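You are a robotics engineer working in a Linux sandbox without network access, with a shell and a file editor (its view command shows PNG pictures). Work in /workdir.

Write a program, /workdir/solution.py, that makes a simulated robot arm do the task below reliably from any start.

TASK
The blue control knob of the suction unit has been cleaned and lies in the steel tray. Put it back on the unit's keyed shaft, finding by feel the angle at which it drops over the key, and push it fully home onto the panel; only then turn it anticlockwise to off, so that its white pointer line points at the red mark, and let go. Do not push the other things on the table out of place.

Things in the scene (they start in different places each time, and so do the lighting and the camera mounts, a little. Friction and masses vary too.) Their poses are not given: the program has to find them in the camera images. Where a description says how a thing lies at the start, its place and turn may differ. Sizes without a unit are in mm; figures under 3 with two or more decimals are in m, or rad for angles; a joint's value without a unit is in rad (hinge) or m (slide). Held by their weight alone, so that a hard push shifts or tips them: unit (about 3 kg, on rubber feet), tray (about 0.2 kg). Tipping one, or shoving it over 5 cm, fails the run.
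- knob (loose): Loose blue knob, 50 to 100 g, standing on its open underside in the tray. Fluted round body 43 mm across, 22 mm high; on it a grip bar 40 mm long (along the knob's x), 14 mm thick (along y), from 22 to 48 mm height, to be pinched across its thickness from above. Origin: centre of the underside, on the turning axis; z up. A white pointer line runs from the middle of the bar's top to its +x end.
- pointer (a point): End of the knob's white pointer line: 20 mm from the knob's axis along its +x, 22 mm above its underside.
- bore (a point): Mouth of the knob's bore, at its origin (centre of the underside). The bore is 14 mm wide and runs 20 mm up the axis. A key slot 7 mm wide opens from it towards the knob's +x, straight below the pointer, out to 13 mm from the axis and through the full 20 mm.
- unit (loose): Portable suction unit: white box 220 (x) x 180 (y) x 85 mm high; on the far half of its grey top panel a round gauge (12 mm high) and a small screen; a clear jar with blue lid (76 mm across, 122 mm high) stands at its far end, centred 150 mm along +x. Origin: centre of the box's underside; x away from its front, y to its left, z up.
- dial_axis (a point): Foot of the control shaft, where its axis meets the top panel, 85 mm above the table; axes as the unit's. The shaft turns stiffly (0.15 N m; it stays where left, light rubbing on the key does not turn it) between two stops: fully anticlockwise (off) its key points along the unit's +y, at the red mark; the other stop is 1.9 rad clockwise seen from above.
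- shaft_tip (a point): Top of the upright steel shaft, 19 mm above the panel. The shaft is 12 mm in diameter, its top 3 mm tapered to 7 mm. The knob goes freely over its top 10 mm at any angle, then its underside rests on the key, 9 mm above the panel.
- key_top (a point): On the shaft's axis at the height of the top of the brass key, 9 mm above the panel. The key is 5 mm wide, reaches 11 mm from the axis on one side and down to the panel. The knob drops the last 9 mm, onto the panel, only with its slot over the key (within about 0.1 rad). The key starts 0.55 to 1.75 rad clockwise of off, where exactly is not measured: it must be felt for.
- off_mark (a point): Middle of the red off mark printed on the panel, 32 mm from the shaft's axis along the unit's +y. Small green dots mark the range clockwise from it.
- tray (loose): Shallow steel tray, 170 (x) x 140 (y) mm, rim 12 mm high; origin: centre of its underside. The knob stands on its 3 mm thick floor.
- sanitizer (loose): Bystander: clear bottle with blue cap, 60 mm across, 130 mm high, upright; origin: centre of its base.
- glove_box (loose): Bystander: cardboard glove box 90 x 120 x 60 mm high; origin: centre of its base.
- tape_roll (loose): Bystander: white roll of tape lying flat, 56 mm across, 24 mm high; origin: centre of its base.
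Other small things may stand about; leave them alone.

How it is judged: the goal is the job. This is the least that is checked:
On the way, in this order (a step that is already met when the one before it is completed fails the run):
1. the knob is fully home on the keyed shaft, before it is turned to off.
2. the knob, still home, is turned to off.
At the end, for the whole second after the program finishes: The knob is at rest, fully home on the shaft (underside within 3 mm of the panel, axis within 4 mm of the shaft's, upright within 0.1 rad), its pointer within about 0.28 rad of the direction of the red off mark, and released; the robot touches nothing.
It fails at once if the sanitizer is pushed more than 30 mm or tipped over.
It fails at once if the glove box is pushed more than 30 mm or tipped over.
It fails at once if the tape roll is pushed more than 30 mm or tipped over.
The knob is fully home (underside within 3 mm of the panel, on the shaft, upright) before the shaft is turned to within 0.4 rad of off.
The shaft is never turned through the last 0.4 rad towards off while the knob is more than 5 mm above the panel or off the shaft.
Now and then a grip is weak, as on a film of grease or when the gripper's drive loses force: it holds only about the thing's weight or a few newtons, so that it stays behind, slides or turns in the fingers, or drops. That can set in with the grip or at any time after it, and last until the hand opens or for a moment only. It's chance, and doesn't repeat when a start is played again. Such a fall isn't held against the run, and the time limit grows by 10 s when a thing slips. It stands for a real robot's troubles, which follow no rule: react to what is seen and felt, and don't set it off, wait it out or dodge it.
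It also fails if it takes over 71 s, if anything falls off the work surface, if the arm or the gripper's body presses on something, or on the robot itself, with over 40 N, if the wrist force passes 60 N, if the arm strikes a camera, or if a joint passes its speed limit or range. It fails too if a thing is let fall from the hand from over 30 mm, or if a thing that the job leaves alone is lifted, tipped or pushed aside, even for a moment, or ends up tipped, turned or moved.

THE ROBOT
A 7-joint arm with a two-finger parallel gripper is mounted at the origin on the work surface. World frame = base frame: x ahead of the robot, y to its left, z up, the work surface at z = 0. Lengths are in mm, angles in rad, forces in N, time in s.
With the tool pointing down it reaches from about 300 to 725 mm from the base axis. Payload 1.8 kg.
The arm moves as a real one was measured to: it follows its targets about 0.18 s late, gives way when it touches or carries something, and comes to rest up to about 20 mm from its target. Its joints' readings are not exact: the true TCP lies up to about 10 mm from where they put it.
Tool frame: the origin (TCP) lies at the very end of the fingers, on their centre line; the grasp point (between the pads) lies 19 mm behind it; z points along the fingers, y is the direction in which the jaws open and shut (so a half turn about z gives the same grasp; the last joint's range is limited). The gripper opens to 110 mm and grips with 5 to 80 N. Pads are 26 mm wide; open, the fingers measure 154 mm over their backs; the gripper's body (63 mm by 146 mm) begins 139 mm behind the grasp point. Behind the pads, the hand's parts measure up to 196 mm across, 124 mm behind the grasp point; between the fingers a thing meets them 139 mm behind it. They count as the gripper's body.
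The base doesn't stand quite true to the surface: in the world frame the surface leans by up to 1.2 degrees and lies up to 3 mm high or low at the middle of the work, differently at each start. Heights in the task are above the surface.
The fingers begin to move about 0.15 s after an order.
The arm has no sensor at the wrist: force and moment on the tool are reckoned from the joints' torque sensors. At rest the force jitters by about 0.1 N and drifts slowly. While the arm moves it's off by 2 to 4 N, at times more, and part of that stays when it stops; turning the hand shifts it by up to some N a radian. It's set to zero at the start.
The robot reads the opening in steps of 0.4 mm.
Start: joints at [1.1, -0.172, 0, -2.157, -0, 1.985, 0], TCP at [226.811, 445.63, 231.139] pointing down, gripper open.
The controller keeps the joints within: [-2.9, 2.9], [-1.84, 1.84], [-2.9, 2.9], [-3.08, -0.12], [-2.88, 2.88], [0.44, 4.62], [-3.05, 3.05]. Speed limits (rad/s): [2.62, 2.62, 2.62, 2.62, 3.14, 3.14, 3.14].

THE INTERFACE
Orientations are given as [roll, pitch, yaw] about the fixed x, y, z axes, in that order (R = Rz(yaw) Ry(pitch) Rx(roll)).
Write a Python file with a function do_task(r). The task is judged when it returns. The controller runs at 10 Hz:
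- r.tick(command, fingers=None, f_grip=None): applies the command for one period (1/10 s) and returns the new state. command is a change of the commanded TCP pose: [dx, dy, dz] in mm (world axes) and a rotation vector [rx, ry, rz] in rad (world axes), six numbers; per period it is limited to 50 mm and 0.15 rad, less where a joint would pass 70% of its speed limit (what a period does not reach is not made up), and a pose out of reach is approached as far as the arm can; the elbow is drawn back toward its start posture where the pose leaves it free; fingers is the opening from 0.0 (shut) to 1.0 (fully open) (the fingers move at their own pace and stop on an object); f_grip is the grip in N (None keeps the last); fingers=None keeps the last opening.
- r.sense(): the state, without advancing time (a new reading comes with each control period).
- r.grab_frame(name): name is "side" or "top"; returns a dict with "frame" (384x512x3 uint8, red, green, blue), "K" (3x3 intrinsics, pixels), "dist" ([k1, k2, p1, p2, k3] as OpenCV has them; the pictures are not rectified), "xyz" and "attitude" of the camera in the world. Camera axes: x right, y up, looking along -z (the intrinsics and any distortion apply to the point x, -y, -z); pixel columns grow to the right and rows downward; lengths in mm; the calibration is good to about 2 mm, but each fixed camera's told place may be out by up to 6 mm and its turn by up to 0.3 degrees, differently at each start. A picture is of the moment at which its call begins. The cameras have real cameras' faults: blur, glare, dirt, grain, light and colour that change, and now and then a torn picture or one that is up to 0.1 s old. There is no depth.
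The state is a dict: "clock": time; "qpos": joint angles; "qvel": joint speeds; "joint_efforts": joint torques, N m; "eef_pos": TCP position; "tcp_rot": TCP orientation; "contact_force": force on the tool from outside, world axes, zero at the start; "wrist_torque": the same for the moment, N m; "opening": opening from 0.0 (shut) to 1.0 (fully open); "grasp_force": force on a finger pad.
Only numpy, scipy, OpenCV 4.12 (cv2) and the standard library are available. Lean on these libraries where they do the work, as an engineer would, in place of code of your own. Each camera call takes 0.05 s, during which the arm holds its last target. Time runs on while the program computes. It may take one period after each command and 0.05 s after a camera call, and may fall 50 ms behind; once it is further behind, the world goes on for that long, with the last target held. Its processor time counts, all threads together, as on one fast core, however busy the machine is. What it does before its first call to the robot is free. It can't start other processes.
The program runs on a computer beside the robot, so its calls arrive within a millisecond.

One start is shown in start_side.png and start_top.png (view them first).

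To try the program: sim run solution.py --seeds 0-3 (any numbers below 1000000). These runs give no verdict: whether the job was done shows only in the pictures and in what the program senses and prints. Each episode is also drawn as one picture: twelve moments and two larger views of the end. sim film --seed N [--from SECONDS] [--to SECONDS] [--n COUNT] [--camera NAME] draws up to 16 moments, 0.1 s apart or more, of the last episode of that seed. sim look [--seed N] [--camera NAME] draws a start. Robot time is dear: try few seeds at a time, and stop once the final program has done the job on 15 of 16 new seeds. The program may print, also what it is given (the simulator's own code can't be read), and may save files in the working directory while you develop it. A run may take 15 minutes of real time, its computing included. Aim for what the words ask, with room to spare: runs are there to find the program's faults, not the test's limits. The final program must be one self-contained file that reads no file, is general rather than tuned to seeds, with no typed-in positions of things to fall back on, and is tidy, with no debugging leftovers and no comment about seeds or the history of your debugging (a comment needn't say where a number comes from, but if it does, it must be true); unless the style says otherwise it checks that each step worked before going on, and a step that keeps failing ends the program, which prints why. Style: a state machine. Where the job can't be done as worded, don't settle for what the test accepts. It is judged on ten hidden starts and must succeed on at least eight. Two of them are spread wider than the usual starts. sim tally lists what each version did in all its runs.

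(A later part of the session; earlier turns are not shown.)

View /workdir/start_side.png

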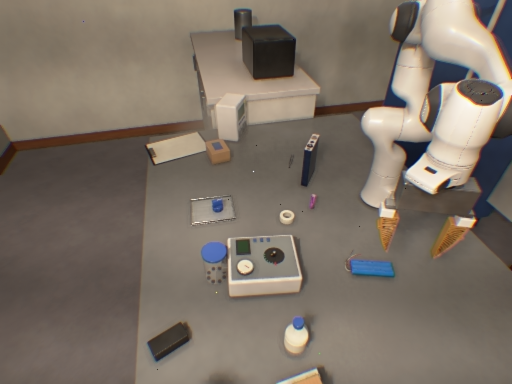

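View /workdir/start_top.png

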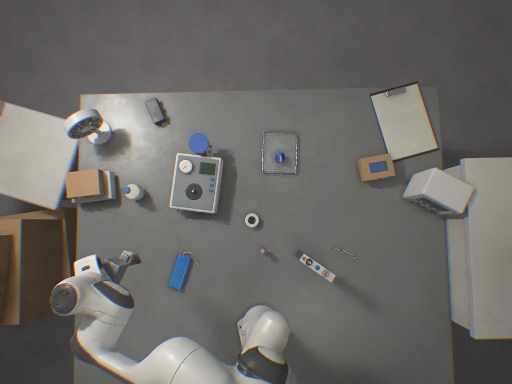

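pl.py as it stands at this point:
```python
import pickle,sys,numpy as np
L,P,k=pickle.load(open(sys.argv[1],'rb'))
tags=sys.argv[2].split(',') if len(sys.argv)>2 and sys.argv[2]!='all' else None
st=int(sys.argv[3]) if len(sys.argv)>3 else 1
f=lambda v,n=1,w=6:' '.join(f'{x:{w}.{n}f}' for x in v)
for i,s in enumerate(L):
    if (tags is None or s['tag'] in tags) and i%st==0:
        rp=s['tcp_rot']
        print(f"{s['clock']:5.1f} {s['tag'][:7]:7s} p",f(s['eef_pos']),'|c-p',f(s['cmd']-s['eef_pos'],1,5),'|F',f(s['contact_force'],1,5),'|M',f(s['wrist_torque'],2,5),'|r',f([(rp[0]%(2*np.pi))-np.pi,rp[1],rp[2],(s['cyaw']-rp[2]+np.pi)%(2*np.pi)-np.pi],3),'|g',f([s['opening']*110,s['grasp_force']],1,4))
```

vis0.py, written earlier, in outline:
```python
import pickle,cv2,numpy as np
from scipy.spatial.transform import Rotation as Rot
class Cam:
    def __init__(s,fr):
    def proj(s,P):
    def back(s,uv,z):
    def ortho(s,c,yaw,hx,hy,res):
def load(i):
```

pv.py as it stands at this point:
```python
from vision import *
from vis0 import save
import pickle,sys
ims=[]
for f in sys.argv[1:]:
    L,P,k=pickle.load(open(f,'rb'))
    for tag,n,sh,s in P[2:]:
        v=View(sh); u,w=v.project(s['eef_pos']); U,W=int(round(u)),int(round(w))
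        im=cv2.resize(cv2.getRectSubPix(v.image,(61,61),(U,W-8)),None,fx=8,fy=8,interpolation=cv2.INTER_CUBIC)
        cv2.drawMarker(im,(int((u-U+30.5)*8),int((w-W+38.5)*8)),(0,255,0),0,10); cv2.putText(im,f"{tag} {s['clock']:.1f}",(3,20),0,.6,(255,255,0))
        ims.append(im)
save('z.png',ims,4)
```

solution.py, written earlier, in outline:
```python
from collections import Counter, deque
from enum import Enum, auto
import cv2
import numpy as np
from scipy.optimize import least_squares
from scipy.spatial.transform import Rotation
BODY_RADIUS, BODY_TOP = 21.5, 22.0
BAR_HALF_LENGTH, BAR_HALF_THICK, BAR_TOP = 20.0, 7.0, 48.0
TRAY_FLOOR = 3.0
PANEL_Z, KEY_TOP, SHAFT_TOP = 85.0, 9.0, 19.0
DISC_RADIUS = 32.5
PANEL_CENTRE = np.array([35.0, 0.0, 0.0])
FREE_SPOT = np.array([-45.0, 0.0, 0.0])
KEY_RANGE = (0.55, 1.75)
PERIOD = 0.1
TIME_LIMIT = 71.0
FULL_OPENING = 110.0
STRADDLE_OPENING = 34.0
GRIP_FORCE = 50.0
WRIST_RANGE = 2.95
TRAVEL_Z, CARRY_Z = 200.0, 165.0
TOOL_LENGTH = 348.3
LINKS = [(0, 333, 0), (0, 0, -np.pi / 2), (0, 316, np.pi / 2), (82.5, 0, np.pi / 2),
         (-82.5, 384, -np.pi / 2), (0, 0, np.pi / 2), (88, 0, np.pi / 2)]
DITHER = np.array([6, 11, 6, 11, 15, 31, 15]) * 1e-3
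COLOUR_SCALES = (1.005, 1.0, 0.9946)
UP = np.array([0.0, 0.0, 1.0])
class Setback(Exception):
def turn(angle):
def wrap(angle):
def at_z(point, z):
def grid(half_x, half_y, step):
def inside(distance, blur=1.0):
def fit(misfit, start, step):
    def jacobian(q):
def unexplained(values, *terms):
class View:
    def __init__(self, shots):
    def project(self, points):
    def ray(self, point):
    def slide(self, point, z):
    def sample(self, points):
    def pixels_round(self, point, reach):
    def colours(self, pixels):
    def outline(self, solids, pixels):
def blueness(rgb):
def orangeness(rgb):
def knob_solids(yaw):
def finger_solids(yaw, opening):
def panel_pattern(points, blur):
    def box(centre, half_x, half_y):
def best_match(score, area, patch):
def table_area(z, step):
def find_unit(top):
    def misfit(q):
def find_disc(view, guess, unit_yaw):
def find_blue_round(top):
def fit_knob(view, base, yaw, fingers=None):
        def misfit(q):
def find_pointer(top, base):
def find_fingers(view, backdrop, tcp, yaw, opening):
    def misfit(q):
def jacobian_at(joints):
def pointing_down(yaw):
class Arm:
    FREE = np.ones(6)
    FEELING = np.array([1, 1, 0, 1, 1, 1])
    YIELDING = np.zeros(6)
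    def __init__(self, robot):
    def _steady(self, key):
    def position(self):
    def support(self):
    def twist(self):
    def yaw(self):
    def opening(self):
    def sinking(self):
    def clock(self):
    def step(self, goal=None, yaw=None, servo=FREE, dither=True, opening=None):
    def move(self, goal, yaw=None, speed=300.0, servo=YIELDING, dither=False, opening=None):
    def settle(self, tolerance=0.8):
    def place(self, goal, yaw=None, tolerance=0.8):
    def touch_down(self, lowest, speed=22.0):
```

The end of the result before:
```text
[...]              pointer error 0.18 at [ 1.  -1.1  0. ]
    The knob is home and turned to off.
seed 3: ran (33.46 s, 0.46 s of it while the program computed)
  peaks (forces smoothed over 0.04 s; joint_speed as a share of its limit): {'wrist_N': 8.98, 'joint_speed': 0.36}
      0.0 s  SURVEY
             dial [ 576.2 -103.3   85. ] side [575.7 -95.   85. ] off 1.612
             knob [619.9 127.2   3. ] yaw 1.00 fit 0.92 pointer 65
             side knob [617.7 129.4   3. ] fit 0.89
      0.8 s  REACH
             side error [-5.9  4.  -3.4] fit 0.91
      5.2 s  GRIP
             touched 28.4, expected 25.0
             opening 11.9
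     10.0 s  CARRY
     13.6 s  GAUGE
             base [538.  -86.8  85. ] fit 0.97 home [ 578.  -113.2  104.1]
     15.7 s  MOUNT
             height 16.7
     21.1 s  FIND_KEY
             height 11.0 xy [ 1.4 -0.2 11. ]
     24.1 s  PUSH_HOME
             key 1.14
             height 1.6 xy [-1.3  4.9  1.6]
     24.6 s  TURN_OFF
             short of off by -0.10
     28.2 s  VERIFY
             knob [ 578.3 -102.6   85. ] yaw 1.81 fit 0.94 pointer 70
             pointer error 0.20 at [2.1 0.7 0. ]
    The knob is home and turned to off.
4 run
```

```bash
cd /workdir; python3 pl.py data/run3.pkl mount,find_ke,find_key,push_home,turn_off 2 | cut -c1-170;  python3 pl.py data/run3.pkl grip 2 | cut -c1-170; ls pics
```

View /workdir/pics/film_20_3.png

```text
 15.8 mount   p  540.3 -105.1  104.1 |c-p  -4.2   0.0  -1.1 |F   0.7  -0.4   0.5 |M  0.07 -0.03 -0.04 |r -0.012 -0.001  1.265 -0.003 |g 11.9 50.7
 16.0 mount   p  540.2 -105.9  104.2 |c-p  -4.1   0.8   8.5 |F   1.1  -1.4  -1.8 |M -0.27 -0.13 -0.03 |r -0.012 -0.001  1.264 -0.002 |g 11.9 50.7
 16.2 mount   p  540.1 -105.8  106.0 |c-p  -4.0   0.7  20.3 |F  -0.9  -1.1  -2.3 |M -0.17  0.14  0.01 |r -0.011 -0.002  1.264 -0.002 |g 11.9 50.7
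 16.4 mount   p  540.7 -105.9  114.6 |c-p  -4.6   0.8  17.5 |F  -0.7  -1.4  -2.1 |M -0.25 -0.01  0.02 |r -0.012 -0.002  1.264 -0.002 |g 11.9 50.7
 16.6 mount   p  540.8 -105.8  122.8 |c-p   0.5  -0.3   9.0 |F  -0.8  -0.0  -2.8 |M -0.20  0.08  0.02 |r -0.013 -0.003  1.264 -0.002 |g 11.9 50.7
 16.8 mount   p  542.4 -106.1  125.6 |c-p  11.1  -2.4   5.6 |F  -1.9  -1.4  -3.5 |M -0.24  0.24  0.02 |r -0.013 -0.003  1.265 -0.002 |g 11.9 50.7
 17.0 mount   p  550.2 -107.7  129.1 |c-p  17.2  -3.5   1.4 |F  -1.2   0.0  -1.9 |M -0.10  0.19  0.02 |r -0.018 -0.003  1.265 -0.003 |g 11.9 50.7
 17.2 mount   p  563.1 -110.4  129.1 |c-p  13.1  -2.4   1.1 |F  -0.5  -0.1  -1.9 |M -0.12  0.14  0.03 |r -0.020 -0.002  1.265 -0.003 |g 11.9 50.7
 17.4 mount   p  572.7 -112.5  126.4 |c-p   5.2  -0.6   3.7 |F  -2.1   0.4  -1.9 |M -0.10  0.24  0.07 |r -0.017 -0.001  1.265 -0.003 |g 11.9 50.7
 17.6 mount   p  579.5 -113.9  127.1 |c-p  -1.5   0.8   2.9 |F   0.4  -1.0  -2.1 |M -0.21 -0.11 -0.00 |r -0.008  0.000  1.265 -0.003 |g 11.9 50.7
 17.8 mount   p  581.8 -114.5  128.9 |c-p  -3.9   1.3   1.2 |F   0.3  -0.4  -1.7 |M -0.14  0.01 -0.01 |r -0.002  0.001  1.264 -0.002 |g 11.9 50.7
 18.0 mount   p  580.5 -114.1  128.9 |c-p  -2.5   1.0   1.2 |F   0.9  -0.6  -1.6 |M -0.16 -0.20 -0.01 |r  0.002  0.001  1.264 -0.002 |g 11.9 50.7
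 18.2 mount   p  580.0 -113.8  128.7 |c-p  -2.0   0.6   1.4 |F   1.5  -2.0  -1.4 |M -0.27 -0.24 -0.07 |r  0.004  0.000  1.264 -0.002 |g 11.9 50.7
 18.4 mount   p  580.4 -113.8  128.7 |c-p  -2.4   0.6   1.3 |F   1.8  -2.6  -2.4 |M -0.37 -0.24 -0.08 |r  0.003 -0.000  1.264 -0.002 |g 11.9 50.7
 18.6 mount   p  580.7 -113.8  128.8 |c-p  -2.7   0.7   1.3 |F   1.7  -1.4  -2.4 |M -0.27 -0.25 -0.05 |r  0.002 -0.000  1.264 -0.002 |g 11.9 50.7
 18.8 mount   p  580.8 -113.8  128.8 |c-p  -2.8   0.6   1.3 |F   1.9  -0.5  -2.4 |M -0.21 -0.27 -0.03 |r  0.001 -0.001  1.264 -0.002 |g 11.9 50.7
 19.0 mount   p  580.6 -113.7  128.6 |c-p  -2.7   0.5   1.4 |F   0.8  -1.1  -2.3 |M -0.26 -0.19 -0.01 |r  0.001 -0.001  1.264 -0.002 |g 11.9 50.7
 19.2 mount   p  580.3 -113.6  128.6 |c-p  -2.4   0.4   1.5 |F   0.5  -0.7  -1.5 |M -0.20 -0.15  0.00 |r  0.001 -0.001  1.264 -0.002 |g 11.9 50.7
 19.4 mount   p  580.0 -113.5  128.9 |c-p  -2.1   0.3  -0.6 |F   0.4  -1.1  -0.9 |M -0.20 -0.17 -0.02 |r  0.001 -0.001  1.265 -0.002 |g 11.9 50.7
 19.6 mount   p  579.0 -113.3  128.0 |c-p  -1.1   0.1  -3.3 |F  -0.0  -1.1  -2.2 |M -0.23 -0.09 -0.01 |r  0.002 -0.001  1.265 -0.002 |g 11.9 50.7
 19.8 mount   p  577.6 -113.1  125.7 |c-p   0.3  -0.1  -4.6 |F   0.0   0.1  -2.1 |M -0.15 -0.06  0.01 |r  0.003 -0.001  1.265 -0.002 |g 11.9 50.7
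 20.0 mount   p  577.7 -113.0  124.2 |c-p   0.2  -0.2  -6.7 |F   0.1   0.3  -0.7 |M -0.15 -0.09  0.03 |r  0.001 -0.001  1.265 -0.002 |g 11.9 50.7
 20.2 mount   p  578.9 -113.1  122.8 |c-p  -0.9  -0.1  -9.0 |F  -0.9  -1.2  -0.8 |M -0.20 -0.04  0.03 |r -0.004 -0.002  1.264 -0.002 |g 11.9 50.7
 20.4 mount   p  579.4 -113.0  121.5 |c-p  -1.5  -0.2  -7.6 |F  -0.7   0.0  -2.1 |M -0.17 -0.05  0.03 |r -0.007 -0.002  1.265 -0.002 |g 11.9 50.7
 20.6 mount   p  579.6 -112.9  120.2 |c-p  -1.6   1.7  -3.1 |F   1.0  -0.8  -1.5 |M -0.22 -0.18 -0.01 |r -0.009 -0.002  1.265 -0.002 |g 11.9 50.7
 20.8 mount   p  579.5 -112.2  119.6 |c-p  -4.4  -0.6  -2.6 |F   0.3  -0.7  -2.1 |M -0.19 -0.12  0.01 |r -0.009 -0.003  1.265 -0.003 |g 11.9 50.7
 21.0 mount   p  579.3 -112.8  119.3 |c-p  -3.4  -3.2  -2.2 |F   1.3   0.0  -2.4 |M -0.13 -0.18 -0.01 |r -0.009 -0.003  1.264 -0.002 |g 11.9 50.7
 21.2 find_ke p  579.2 -113.3  119.0 |c-p  -1.7  -3.0 -14.9 |F   0.5   0.0  -1.8 |M -0.12 -0.13  0.02 |r -0.009 -0.003  1.263 -0.001 |g 11.9 50.7
 21.4 find_ke p  579.9 -113.2  116.1 |c-p  -2.0  -2.3 -12.0 |F   1.3  -1.2  -1.1 |M -0.18 -0.18 -0.05 |r -0.011 -0.004  1.263 -0.001 |g 11.9 50.7
 21.6 find_ke p  579.9 -113.2  114.4 |c-p  -1.7  -1.7 -10.3 |F  -0.2  -1.1   1.1 |M -0.22  0.04  0.01 |r -0.011 -0.004  1.263 -0.001 |g 11.9 50.9
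 21.8 find_ke p  580.1 -113.6  114.3 |c-p  -1.5  -0.9 -10.2 |F   0.4  -0.4   3.2 |M -0.13  0.10 -0.02 |r -0.012 -0.004  1.251 -0.059 |g 11.9 50.9
 22.0 find_ke p  580.0 -113.5  114.2 |c-p  -1.1  -0.8 -10.1 |F  -0.5  -0.6   3.5 |M -0.14  0.31  0.00 |r -0.012 -0.005  1.198 -0.076 |g 11.9 50.9
 22.2 find_ke p  579.9 -113.1  114.1 |c-p  -0.7  -1.0 -10.1 |F  -2.3  -1.1   4.9 |M -0.22  0.81  0.01 |r -0.011 -0.006  1.131 -0.079 |g 11.9 50.9
 22.4 find_ke p  579.4 -112.7  114.1 |c-p  -0.1  -1.2 -10.0 |F  -3.9  -0.3   5.3 |M -0.14  1.20  0.06 |r -0.009 -0.006  1.062 -0.080 |g 11.9 50.9
 22.6 find_ke p  579.0 -112.4  114.1 |c-p   0.3  -1.3 -10.0 |F  -3.5  -1.6   4.8 |M -0.16  1.27  0.00 |r -0.007 -0.007  0.992 -0.080 |g 11.9 50.9
 22.8 find_ke p  578.6 -111.9  114.1 |c-p   0.6  -1.5 -10.0 |F  -3.5   0.5   4.7 |M  0.04  1.23  0.06 |r -0.005 -0.007  0.922 -0.080 |g 11.9 50.9
 23.0 find_ke p  578.3 -111.2  114.0 |c-p   0.7  -1.8  -9.9 |F  -1.8  -1.3   4.2 |M -0.08  1.02 -0.04 |r -0.004 -0.007  0.853 -0.080 |g 11.9 50.9
 23.2 find_ke p  578.2 -110.4  113.9 |c-p   0.5  -2.1  -9.8 |F  -1.4  -0.1   3.8 |M  0.00  0.83 -0.02 |r -0.003 -0.007  0.783 -0.080 |g 11.9 50.9
 23.4 find_ke p  578.1 -109.8  113.7 |c-p   0.5  -2.3  -9.6 |F  -1.8  -1.1   2.0 |M -0.03  0.78 -0.05 |r -0.002 -0.007  0.713 -0.080 |g 11.9 50.9
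 23.6 find_ke p  578.0 -109.1  113.4 |c-p   0.3  -2.3  -9.3 |F   0.2  -1.5  -2.0 |M -0.27  0.30 -0.06 |r -0.001 -0.007  0.642 -0.080 |g 11.9 50.8
 23.8 find_ke p  576.1 -109.9  111.3 |c-p   2.0  -1.1  -7.2 |F  -1.7  -1.0  -1.2 |M -0.12  0.50 -0.03 |r  0.001 -0.004  0.570 -0.078 |g 11.9 50.8
 24.0 find_ke p  576.3 -109.0  110.1 |c-p   1.3  -1.7  -6.0 |F  -0.1  -0.7  -1.1 |M  0.16  0.17 -0.03 |r  0.002 -0.005  0.501 -0.078 |g 11.9 50.8
 24.2 push_ho p  575.6 -108.7  108.7 |c-p   1.5  -1.5 -18.6 |F  -1.3   0.3  -1.3 |M  0.33  0.32 -0.03 |r  0.003 -0.005  0.432  0.037 |g 11.9 50.8
 24.4 push_ho p  576.5 -108.4  105.8 |c-p   0.0  -1.3 -15.7 |F  -2.5   1.2   5.9 |M  0.71  1.02 -0.03 |r -0.002 -0.008  0.455  0.049 |g 11.9 51.1
 24.6 push_ho p  577.0 -108.1  105.7 |c-p  -0.7  -1.2 -15.7 |F  -2.1  -0.1   5.2 |M  0.19  0.88 -0.04 |r -0.003 -0.009  0.473 -0.039 |g 11.9 51.1
 24.8 turn_of p  577.4 -107.6  105.9 |c-p  -1.0  -1.4  -7.8 |F  -3.2  -2.3   1.9 |M -0.74  1.12 -0.03 |r -0.004 -0.010  0.454  0.030 |g 11.9 51.1
 25.0 turn_of p  577.5 -107.6  105.9 |c-p  -0.9  -1.1  -7.8 |F  -3.5  -2.4   2.1 |M -1.02  1.18 -0.03 |r -0.005 -0.010  0.480  0.105 |g 11.9 51.0
 25.2 turn_of p  577.8 -108.1  105.9 |c-p  -1.0  -0.3  -7.9 |F  -0.9  -3.0   0.1 |M -1.15  0.46 -0.07 |r -0.007 -0.009  0.566  0.119 |g 11.9 51.0
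 25.4 turn_of p  578.3 -108.9  106.0 |c-p  -1.2   0.4  -7.9 |F  -2.3  -3.1  -0.6 |M -1.14  0.68 -0.18 |r -0.010 -0.009  0.659  0.126 |g 11.9 51.0
 25.6 turn_of p  578.7 -109.3  106.0 |c-p  -1.5   0.7  -7.9 |F  -1.7  -3.5  -2.0 |M -1.21  0.52 -0.19 |r -0.012 -0.010  0.756  0.128 |g 11.9 51.0
 25.8 turn_of p  579.3 -109.7  105.9 |c-p  -1.7   0.8  -7.9 |F  -0.8  -2.6  -1.2 |M -1.19  0.35 -0.18 |r -0.014 -0.010  0.856  0.129 |g 11.9 51.0
 26.0 turn_of p  579.9 -110.1  105.9 |c-p  -1.9   0.9  -7.9 |F  -1.1  -2.8  -2.6 |M -1.27  0.30 -0.18 |r -0.017 -0.009  0.955  0.129 |g 11.9 51.0
 26.2 turn_of p  580.5 -110.4  105.9 |c-p  -2.1   0.9  -7.9 |F  -1.0  -3.0  -1.6 |M -1.28  0.15 -0.19 |r -0.020 -0.008  1.055  0.129 |g 11.9 51.0
 26.4 turn_of p  581.2 -110.6  105.9 |c-p  -2.2   0.8  -7.9 |F  -0.3  -3.4  -0.4 |M -1.29 -0.03 -0.21 |r -0.022 -0.007  1.155  0.130 |g 11.9 51.0
 26.6 turn_of p  581.9 -110.7  105.9 |c-p  -2.4   0.7  -7.9 |F   0.1  -3.3  -0.8 |M -1.27 -0.14 -0.20 |r -0.025 -0.005  1.255  0.130 |g 11.9 51.0
 26.8 turn_of p  582.6 -110.8  105.9 |c-p  -2.5   0.5  -7.9 |F   0.0  -4.2  -0.9 |M -1.33 -0.23 -0.20 |r -0.026 -0.003  1.355  0.130 |g 11.9 51.0
 27.0 turn_of p  583.4 -110.8  105.9 |c-p  -2.6   0.3  -7.9 |F  -0.3  -2.6   0.2 |M -1.19 -0.03 -0.19 |r -0.028 -0.001  1.455  0.130 |g 11.9 51.0
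 27.2 turn_of p  584.2 -110.8  106.0 |c-p  -2.8   0.1  -7.9 |F  -0.9  -3.6   0.1 |M -1.21  0.18 -0.18 |r -0.029  0.002  1.555  0.130 |g 11.9 51.0
 27.4 turn_of p  584.9 -110.6  106.0 |c-p  -2.9  -0.1  -7.9 |F  -2.5  -3.0   1.0 |M -1.12  0.43 -0.11 |r -0.029  0.005  1.654  0.088 |g 11.9 51.0
 27.6 turn_of p  585.3 -110.5  106.0 |c-p  -2.5  -0.3  -8.0 |F  -3.1  -2.8   1.1 |M -1.15  0.68 -0.10 |r -0.029  0.006  1.700  0.043 |g 11.9 51.0
 27.8 turn_of p  585.4 -110.4  106.0 |c-p  -2.0  -0.3  -8.0 |F  -3.2  -4.0   0.8 |M -1.35  0.67 -0.10 |r -0.028  0.006  1.711  0.031 |g 11.9 51.0
 28.0 turn_of p  585.3 -110.6  106.1 |c-p  -1.4  -0.1  -5.1 |F  -2.9  -3.2   0.1 |M -1.06  0.79 -0.01 |r -0.027  0.006  1.684 -0.071 |g 11.9 51.0
 28.2 turn_of p  585.0 -110.5  106.2 |c-p  -0.8  -0.2  -5.1 |F  -3.5  -2.9   0.8 |M -1.04  0.88  0.05 |r -0.024  0.004  1.645 -0.033 |g 11.9 51.0
  5.3 grip    p  619.7  127.2  100.6 |c-p   0.4  -0.2   0.8 |F   0.8  -0.1  -1.5 |M -0.13 -0.04 -0.02 |r  0.007 -0.003  1.009 -0.011 |g 34.0  0.0
  5.5 grip    p  620.2  130.3  100.2 |c-p   0.5  -4.4  -7.2 |F   0.4  -0.3  -1.6 |M -0.13  0.06 -0.05 |r  0.005 -0.006  1.013 -0.015 |g 34.0  0.0
  5.7 grip    p  619.2  127.1   96.6 |c-p   2.7  -2.8 -16.9 |F   1.4   0.1  -0.1 |M -0.09 -0.07 -0.04 |r  0.007 -0.004  1.010 -0.011 |g 34.0  0.0
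  5.9 grip    p  617.7  124.3   85.6 |c-p   5.2  -1.4 -17.6 |F  -1.2  -0.3  -2.1 |M -0.18  0.18  0.02 |r  0.011 -0.001  1.007 -0.009 |g 34.0  0.0
  6.1 grip    p  618.1  123.0   72.3 |c-p   5.1  -0.7  -9.3 |F  -0.6   0.6  -1.0 |M -0.06  0.14  0.02 |r  0.011  0.001  1.007 -0.008 |g 34.0  0.0
  6.3 grip    p  619.6  122.4   64.9 |c-p   3.7  -0.0  -1.9 |F  -0.1  -0.4  -0.2 |M -0.11  0.08 -0.03 |r  0.009  0.001  1.008 -0.009 |g 34.0  0.0
  6.5 grip    p  622.6  122.6   61.0 |c-p   0.7  -0.2   2.0 |F  -0.5  -0.2  -0.2 |M -0.08  0.05  0.00 |r  0.001 -0.003  1.008 -0.009 |g 34.0  0.0
  6.7 grip    p  623.6  123.0   61.0 |c-p  -0.4  -0.6  -0.8 |F  -0.7   0.3  -0.3 |M -0.08  0.17  0.01 |r -0.002 -0.005  1.006 -0.008 |g 34.0  0.0
  6.9 grip    p  623.5  122.9   60.4 |c-p  -0.2  -0.6  -5.8 |F  -1.3   0.1  -0.9 |M -0.09  0.21  0.03 |r -0.002 -0.004  1.004 -0.005 |g 34.0  0.0
  7.1 grip    p  622.3  122.3   56.3 |c-p   1.0   0.1  -7.3 |F  -0.8  -1.6  -0.8 |M -0.18  0.05 -0.01 |r  0.000 -0.001  1.002 -0.003 |g 34.0  0.0
  7.3 grip    p  621.2  121.9   50.2 |c-p   2.0   0.4  -6.8 |F  -0.9  -0.6  -2.1 |M -0.15  0.09  0.02 |r  0.003  0.002  1.001 -0.003 |g 34.0  0.0
  7.5 grip    p  621.4  122.1   44.3 |c-p   1.9   0.3  -6.5 |F  -0.2  -0.7  -1.8 |M -0.15  0.01 -0.02 |r  0.003  0.003  1.001 -0.002 |g 34.0  0.0
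  7.7 grip    p  622.2  122.2   38.8 |c-p   1.1   0.1  -6.6 |F   0.1   0.0  -0.5 |M -0.05 -0.05 -0.01 |r  0.001  0.002  1.000 -0.002 |g 34.0  0.0
  7.9 grip    p  622.7  122.1   33.3 |c-p   0.6   0.2  -6.7 |F   0.2  -1.0  -1.3 |M -0.14 -0.02 -0.03 |r  0.000  0.002  0.999 -0.001 |g 34.0  0.0
  8.1 grip    p  623.5  121.8   28.8 |c-p  -0.2   0.5  -7.8 |F  -0.4  -0.5   2.4 |M  0.12 -0.03 -0.01 |r -0.001  0.001  0.999 -0.000 |g 34.0  1.7
  8.3 grip    p  624.7  122.8   28.4 |c-p  -1.4  -0.4 -13.0 |F  -0.5  -0.1   4.0 |M  0.37  0.12 -0.03 |r -0.003 -0.003  0.999 -0.000 |g 34.0  2.8
  8.5 grip    p  625.7  123.4   28.5 |c-p  -2.1   2.1   1.4 |F  -1.5  -0.2   3.1 |M  0.37  0.38 -0.01 |r -0.005 -0.005  0.998 -0.000 |g 34.0  2.8
  8.7 grip    p  625.4  125.3   28.9 |c-p  -1.8   0.1   1.1 |F  -0.6   0.3   1.4 |M  0.11  0.11 -0.01 |r -0.004 -0.005  1.000 -0.002 |g 34.0  1.8
  8.9 grip    p  624.7  125.5   28.9 |c-p  -1.1  -0.1   1.1 |F  -1.1   0.4   1.6 |M  0.08  0.14  0.02 |r -0.003 -0.003  1.000 -0.002 |g 34.0  1.6
  9.1 grip    p  623.9  126.0   29.0 |c-p  -0.3  -0.5   1.0 |F  -0.6   0.3   0.5 |M  0.01  0.11  0.01 |r -0.002 -0.001  1.000 -0.001 |g 34.0  1.2
  9.3 grip    p  623.3  125.6   29.0 |c-p   0.3  -0.1   0.9 |F  -1.1   0.5   0.6 |M  0.04  0.15  0.02 |r -0.000  0.001  0.999 -0.000 |g 34.0  1.0
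  9.5 grip    p  623.0  125.0   29.1 |c-p   0.5   0.4   0.9 |F  -0.5  -0.1   0.4 |M -0.02  0.17 -0.01 |r  0.000  0.002  0.998  0.001 |g 34.0  0.7
  9.7 grip    p  623.0  125.0   29.1 |c-p   0.6   0.5   0.8 |F  -0.9  -0.5   0.8 |M -0.03  0.18 -0.01 |r  0.001  0.002  0.998  0.001 |g 34.0  0.6
  9.9 grip    p  623.6  125.7   30.1 |c-p  -0.0  -0.3  -0.1 |F  -1.4   0.1   2.7 |M  0.23  0.30  0.00 |r -0.001  0.001  0.999 -0.000 |g 11.9 50.7
film_18_0.png
film_18_1.png
film_19_1.png
film_23_0.png
film_23_1.png
film_23_2.png
film_23_3.png
```

```text
The path /workdir/pics/film_20_3.png does not exist. Please provide a valid path.
```

View /workdir/pics/film_23_3.png

```bash
cd /workdir; cat > pv.py <<'E'
from solution import *
from vis0 import save
import pickle,sys
ims=[]
for f in sys.argv[1:]:
    L,P,k=pickle.load(open(f'data/run{f}.pkl','rb'))
    for tag,n,sh,s,_ in P[2:]:
        v=View(sh)
        if tag=='survey' and n=='side': continue
        c=s['eef_pos']-[0,0,10] if n=='side' else k['dial']
        u,w=v.project(c); U,W=int(round(u)),int(round(w))
        im=cv2.resize(cv2.getRectSubPix(v.image,(41,41),(U,W)),None,fx=10,fy=10,interpolation=cv2.INTER_CUBIC)
        cv2.putText(im,f"{f} {tag} {s['clock']:.1f}",(3,20),0,.6,(255,255,0))
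        ims.append(im)
save('z.png',ims,3 if len(ims)<13 else 5)
E
python3 pv.py 0 1 2 3
```

View /workdir/z.png

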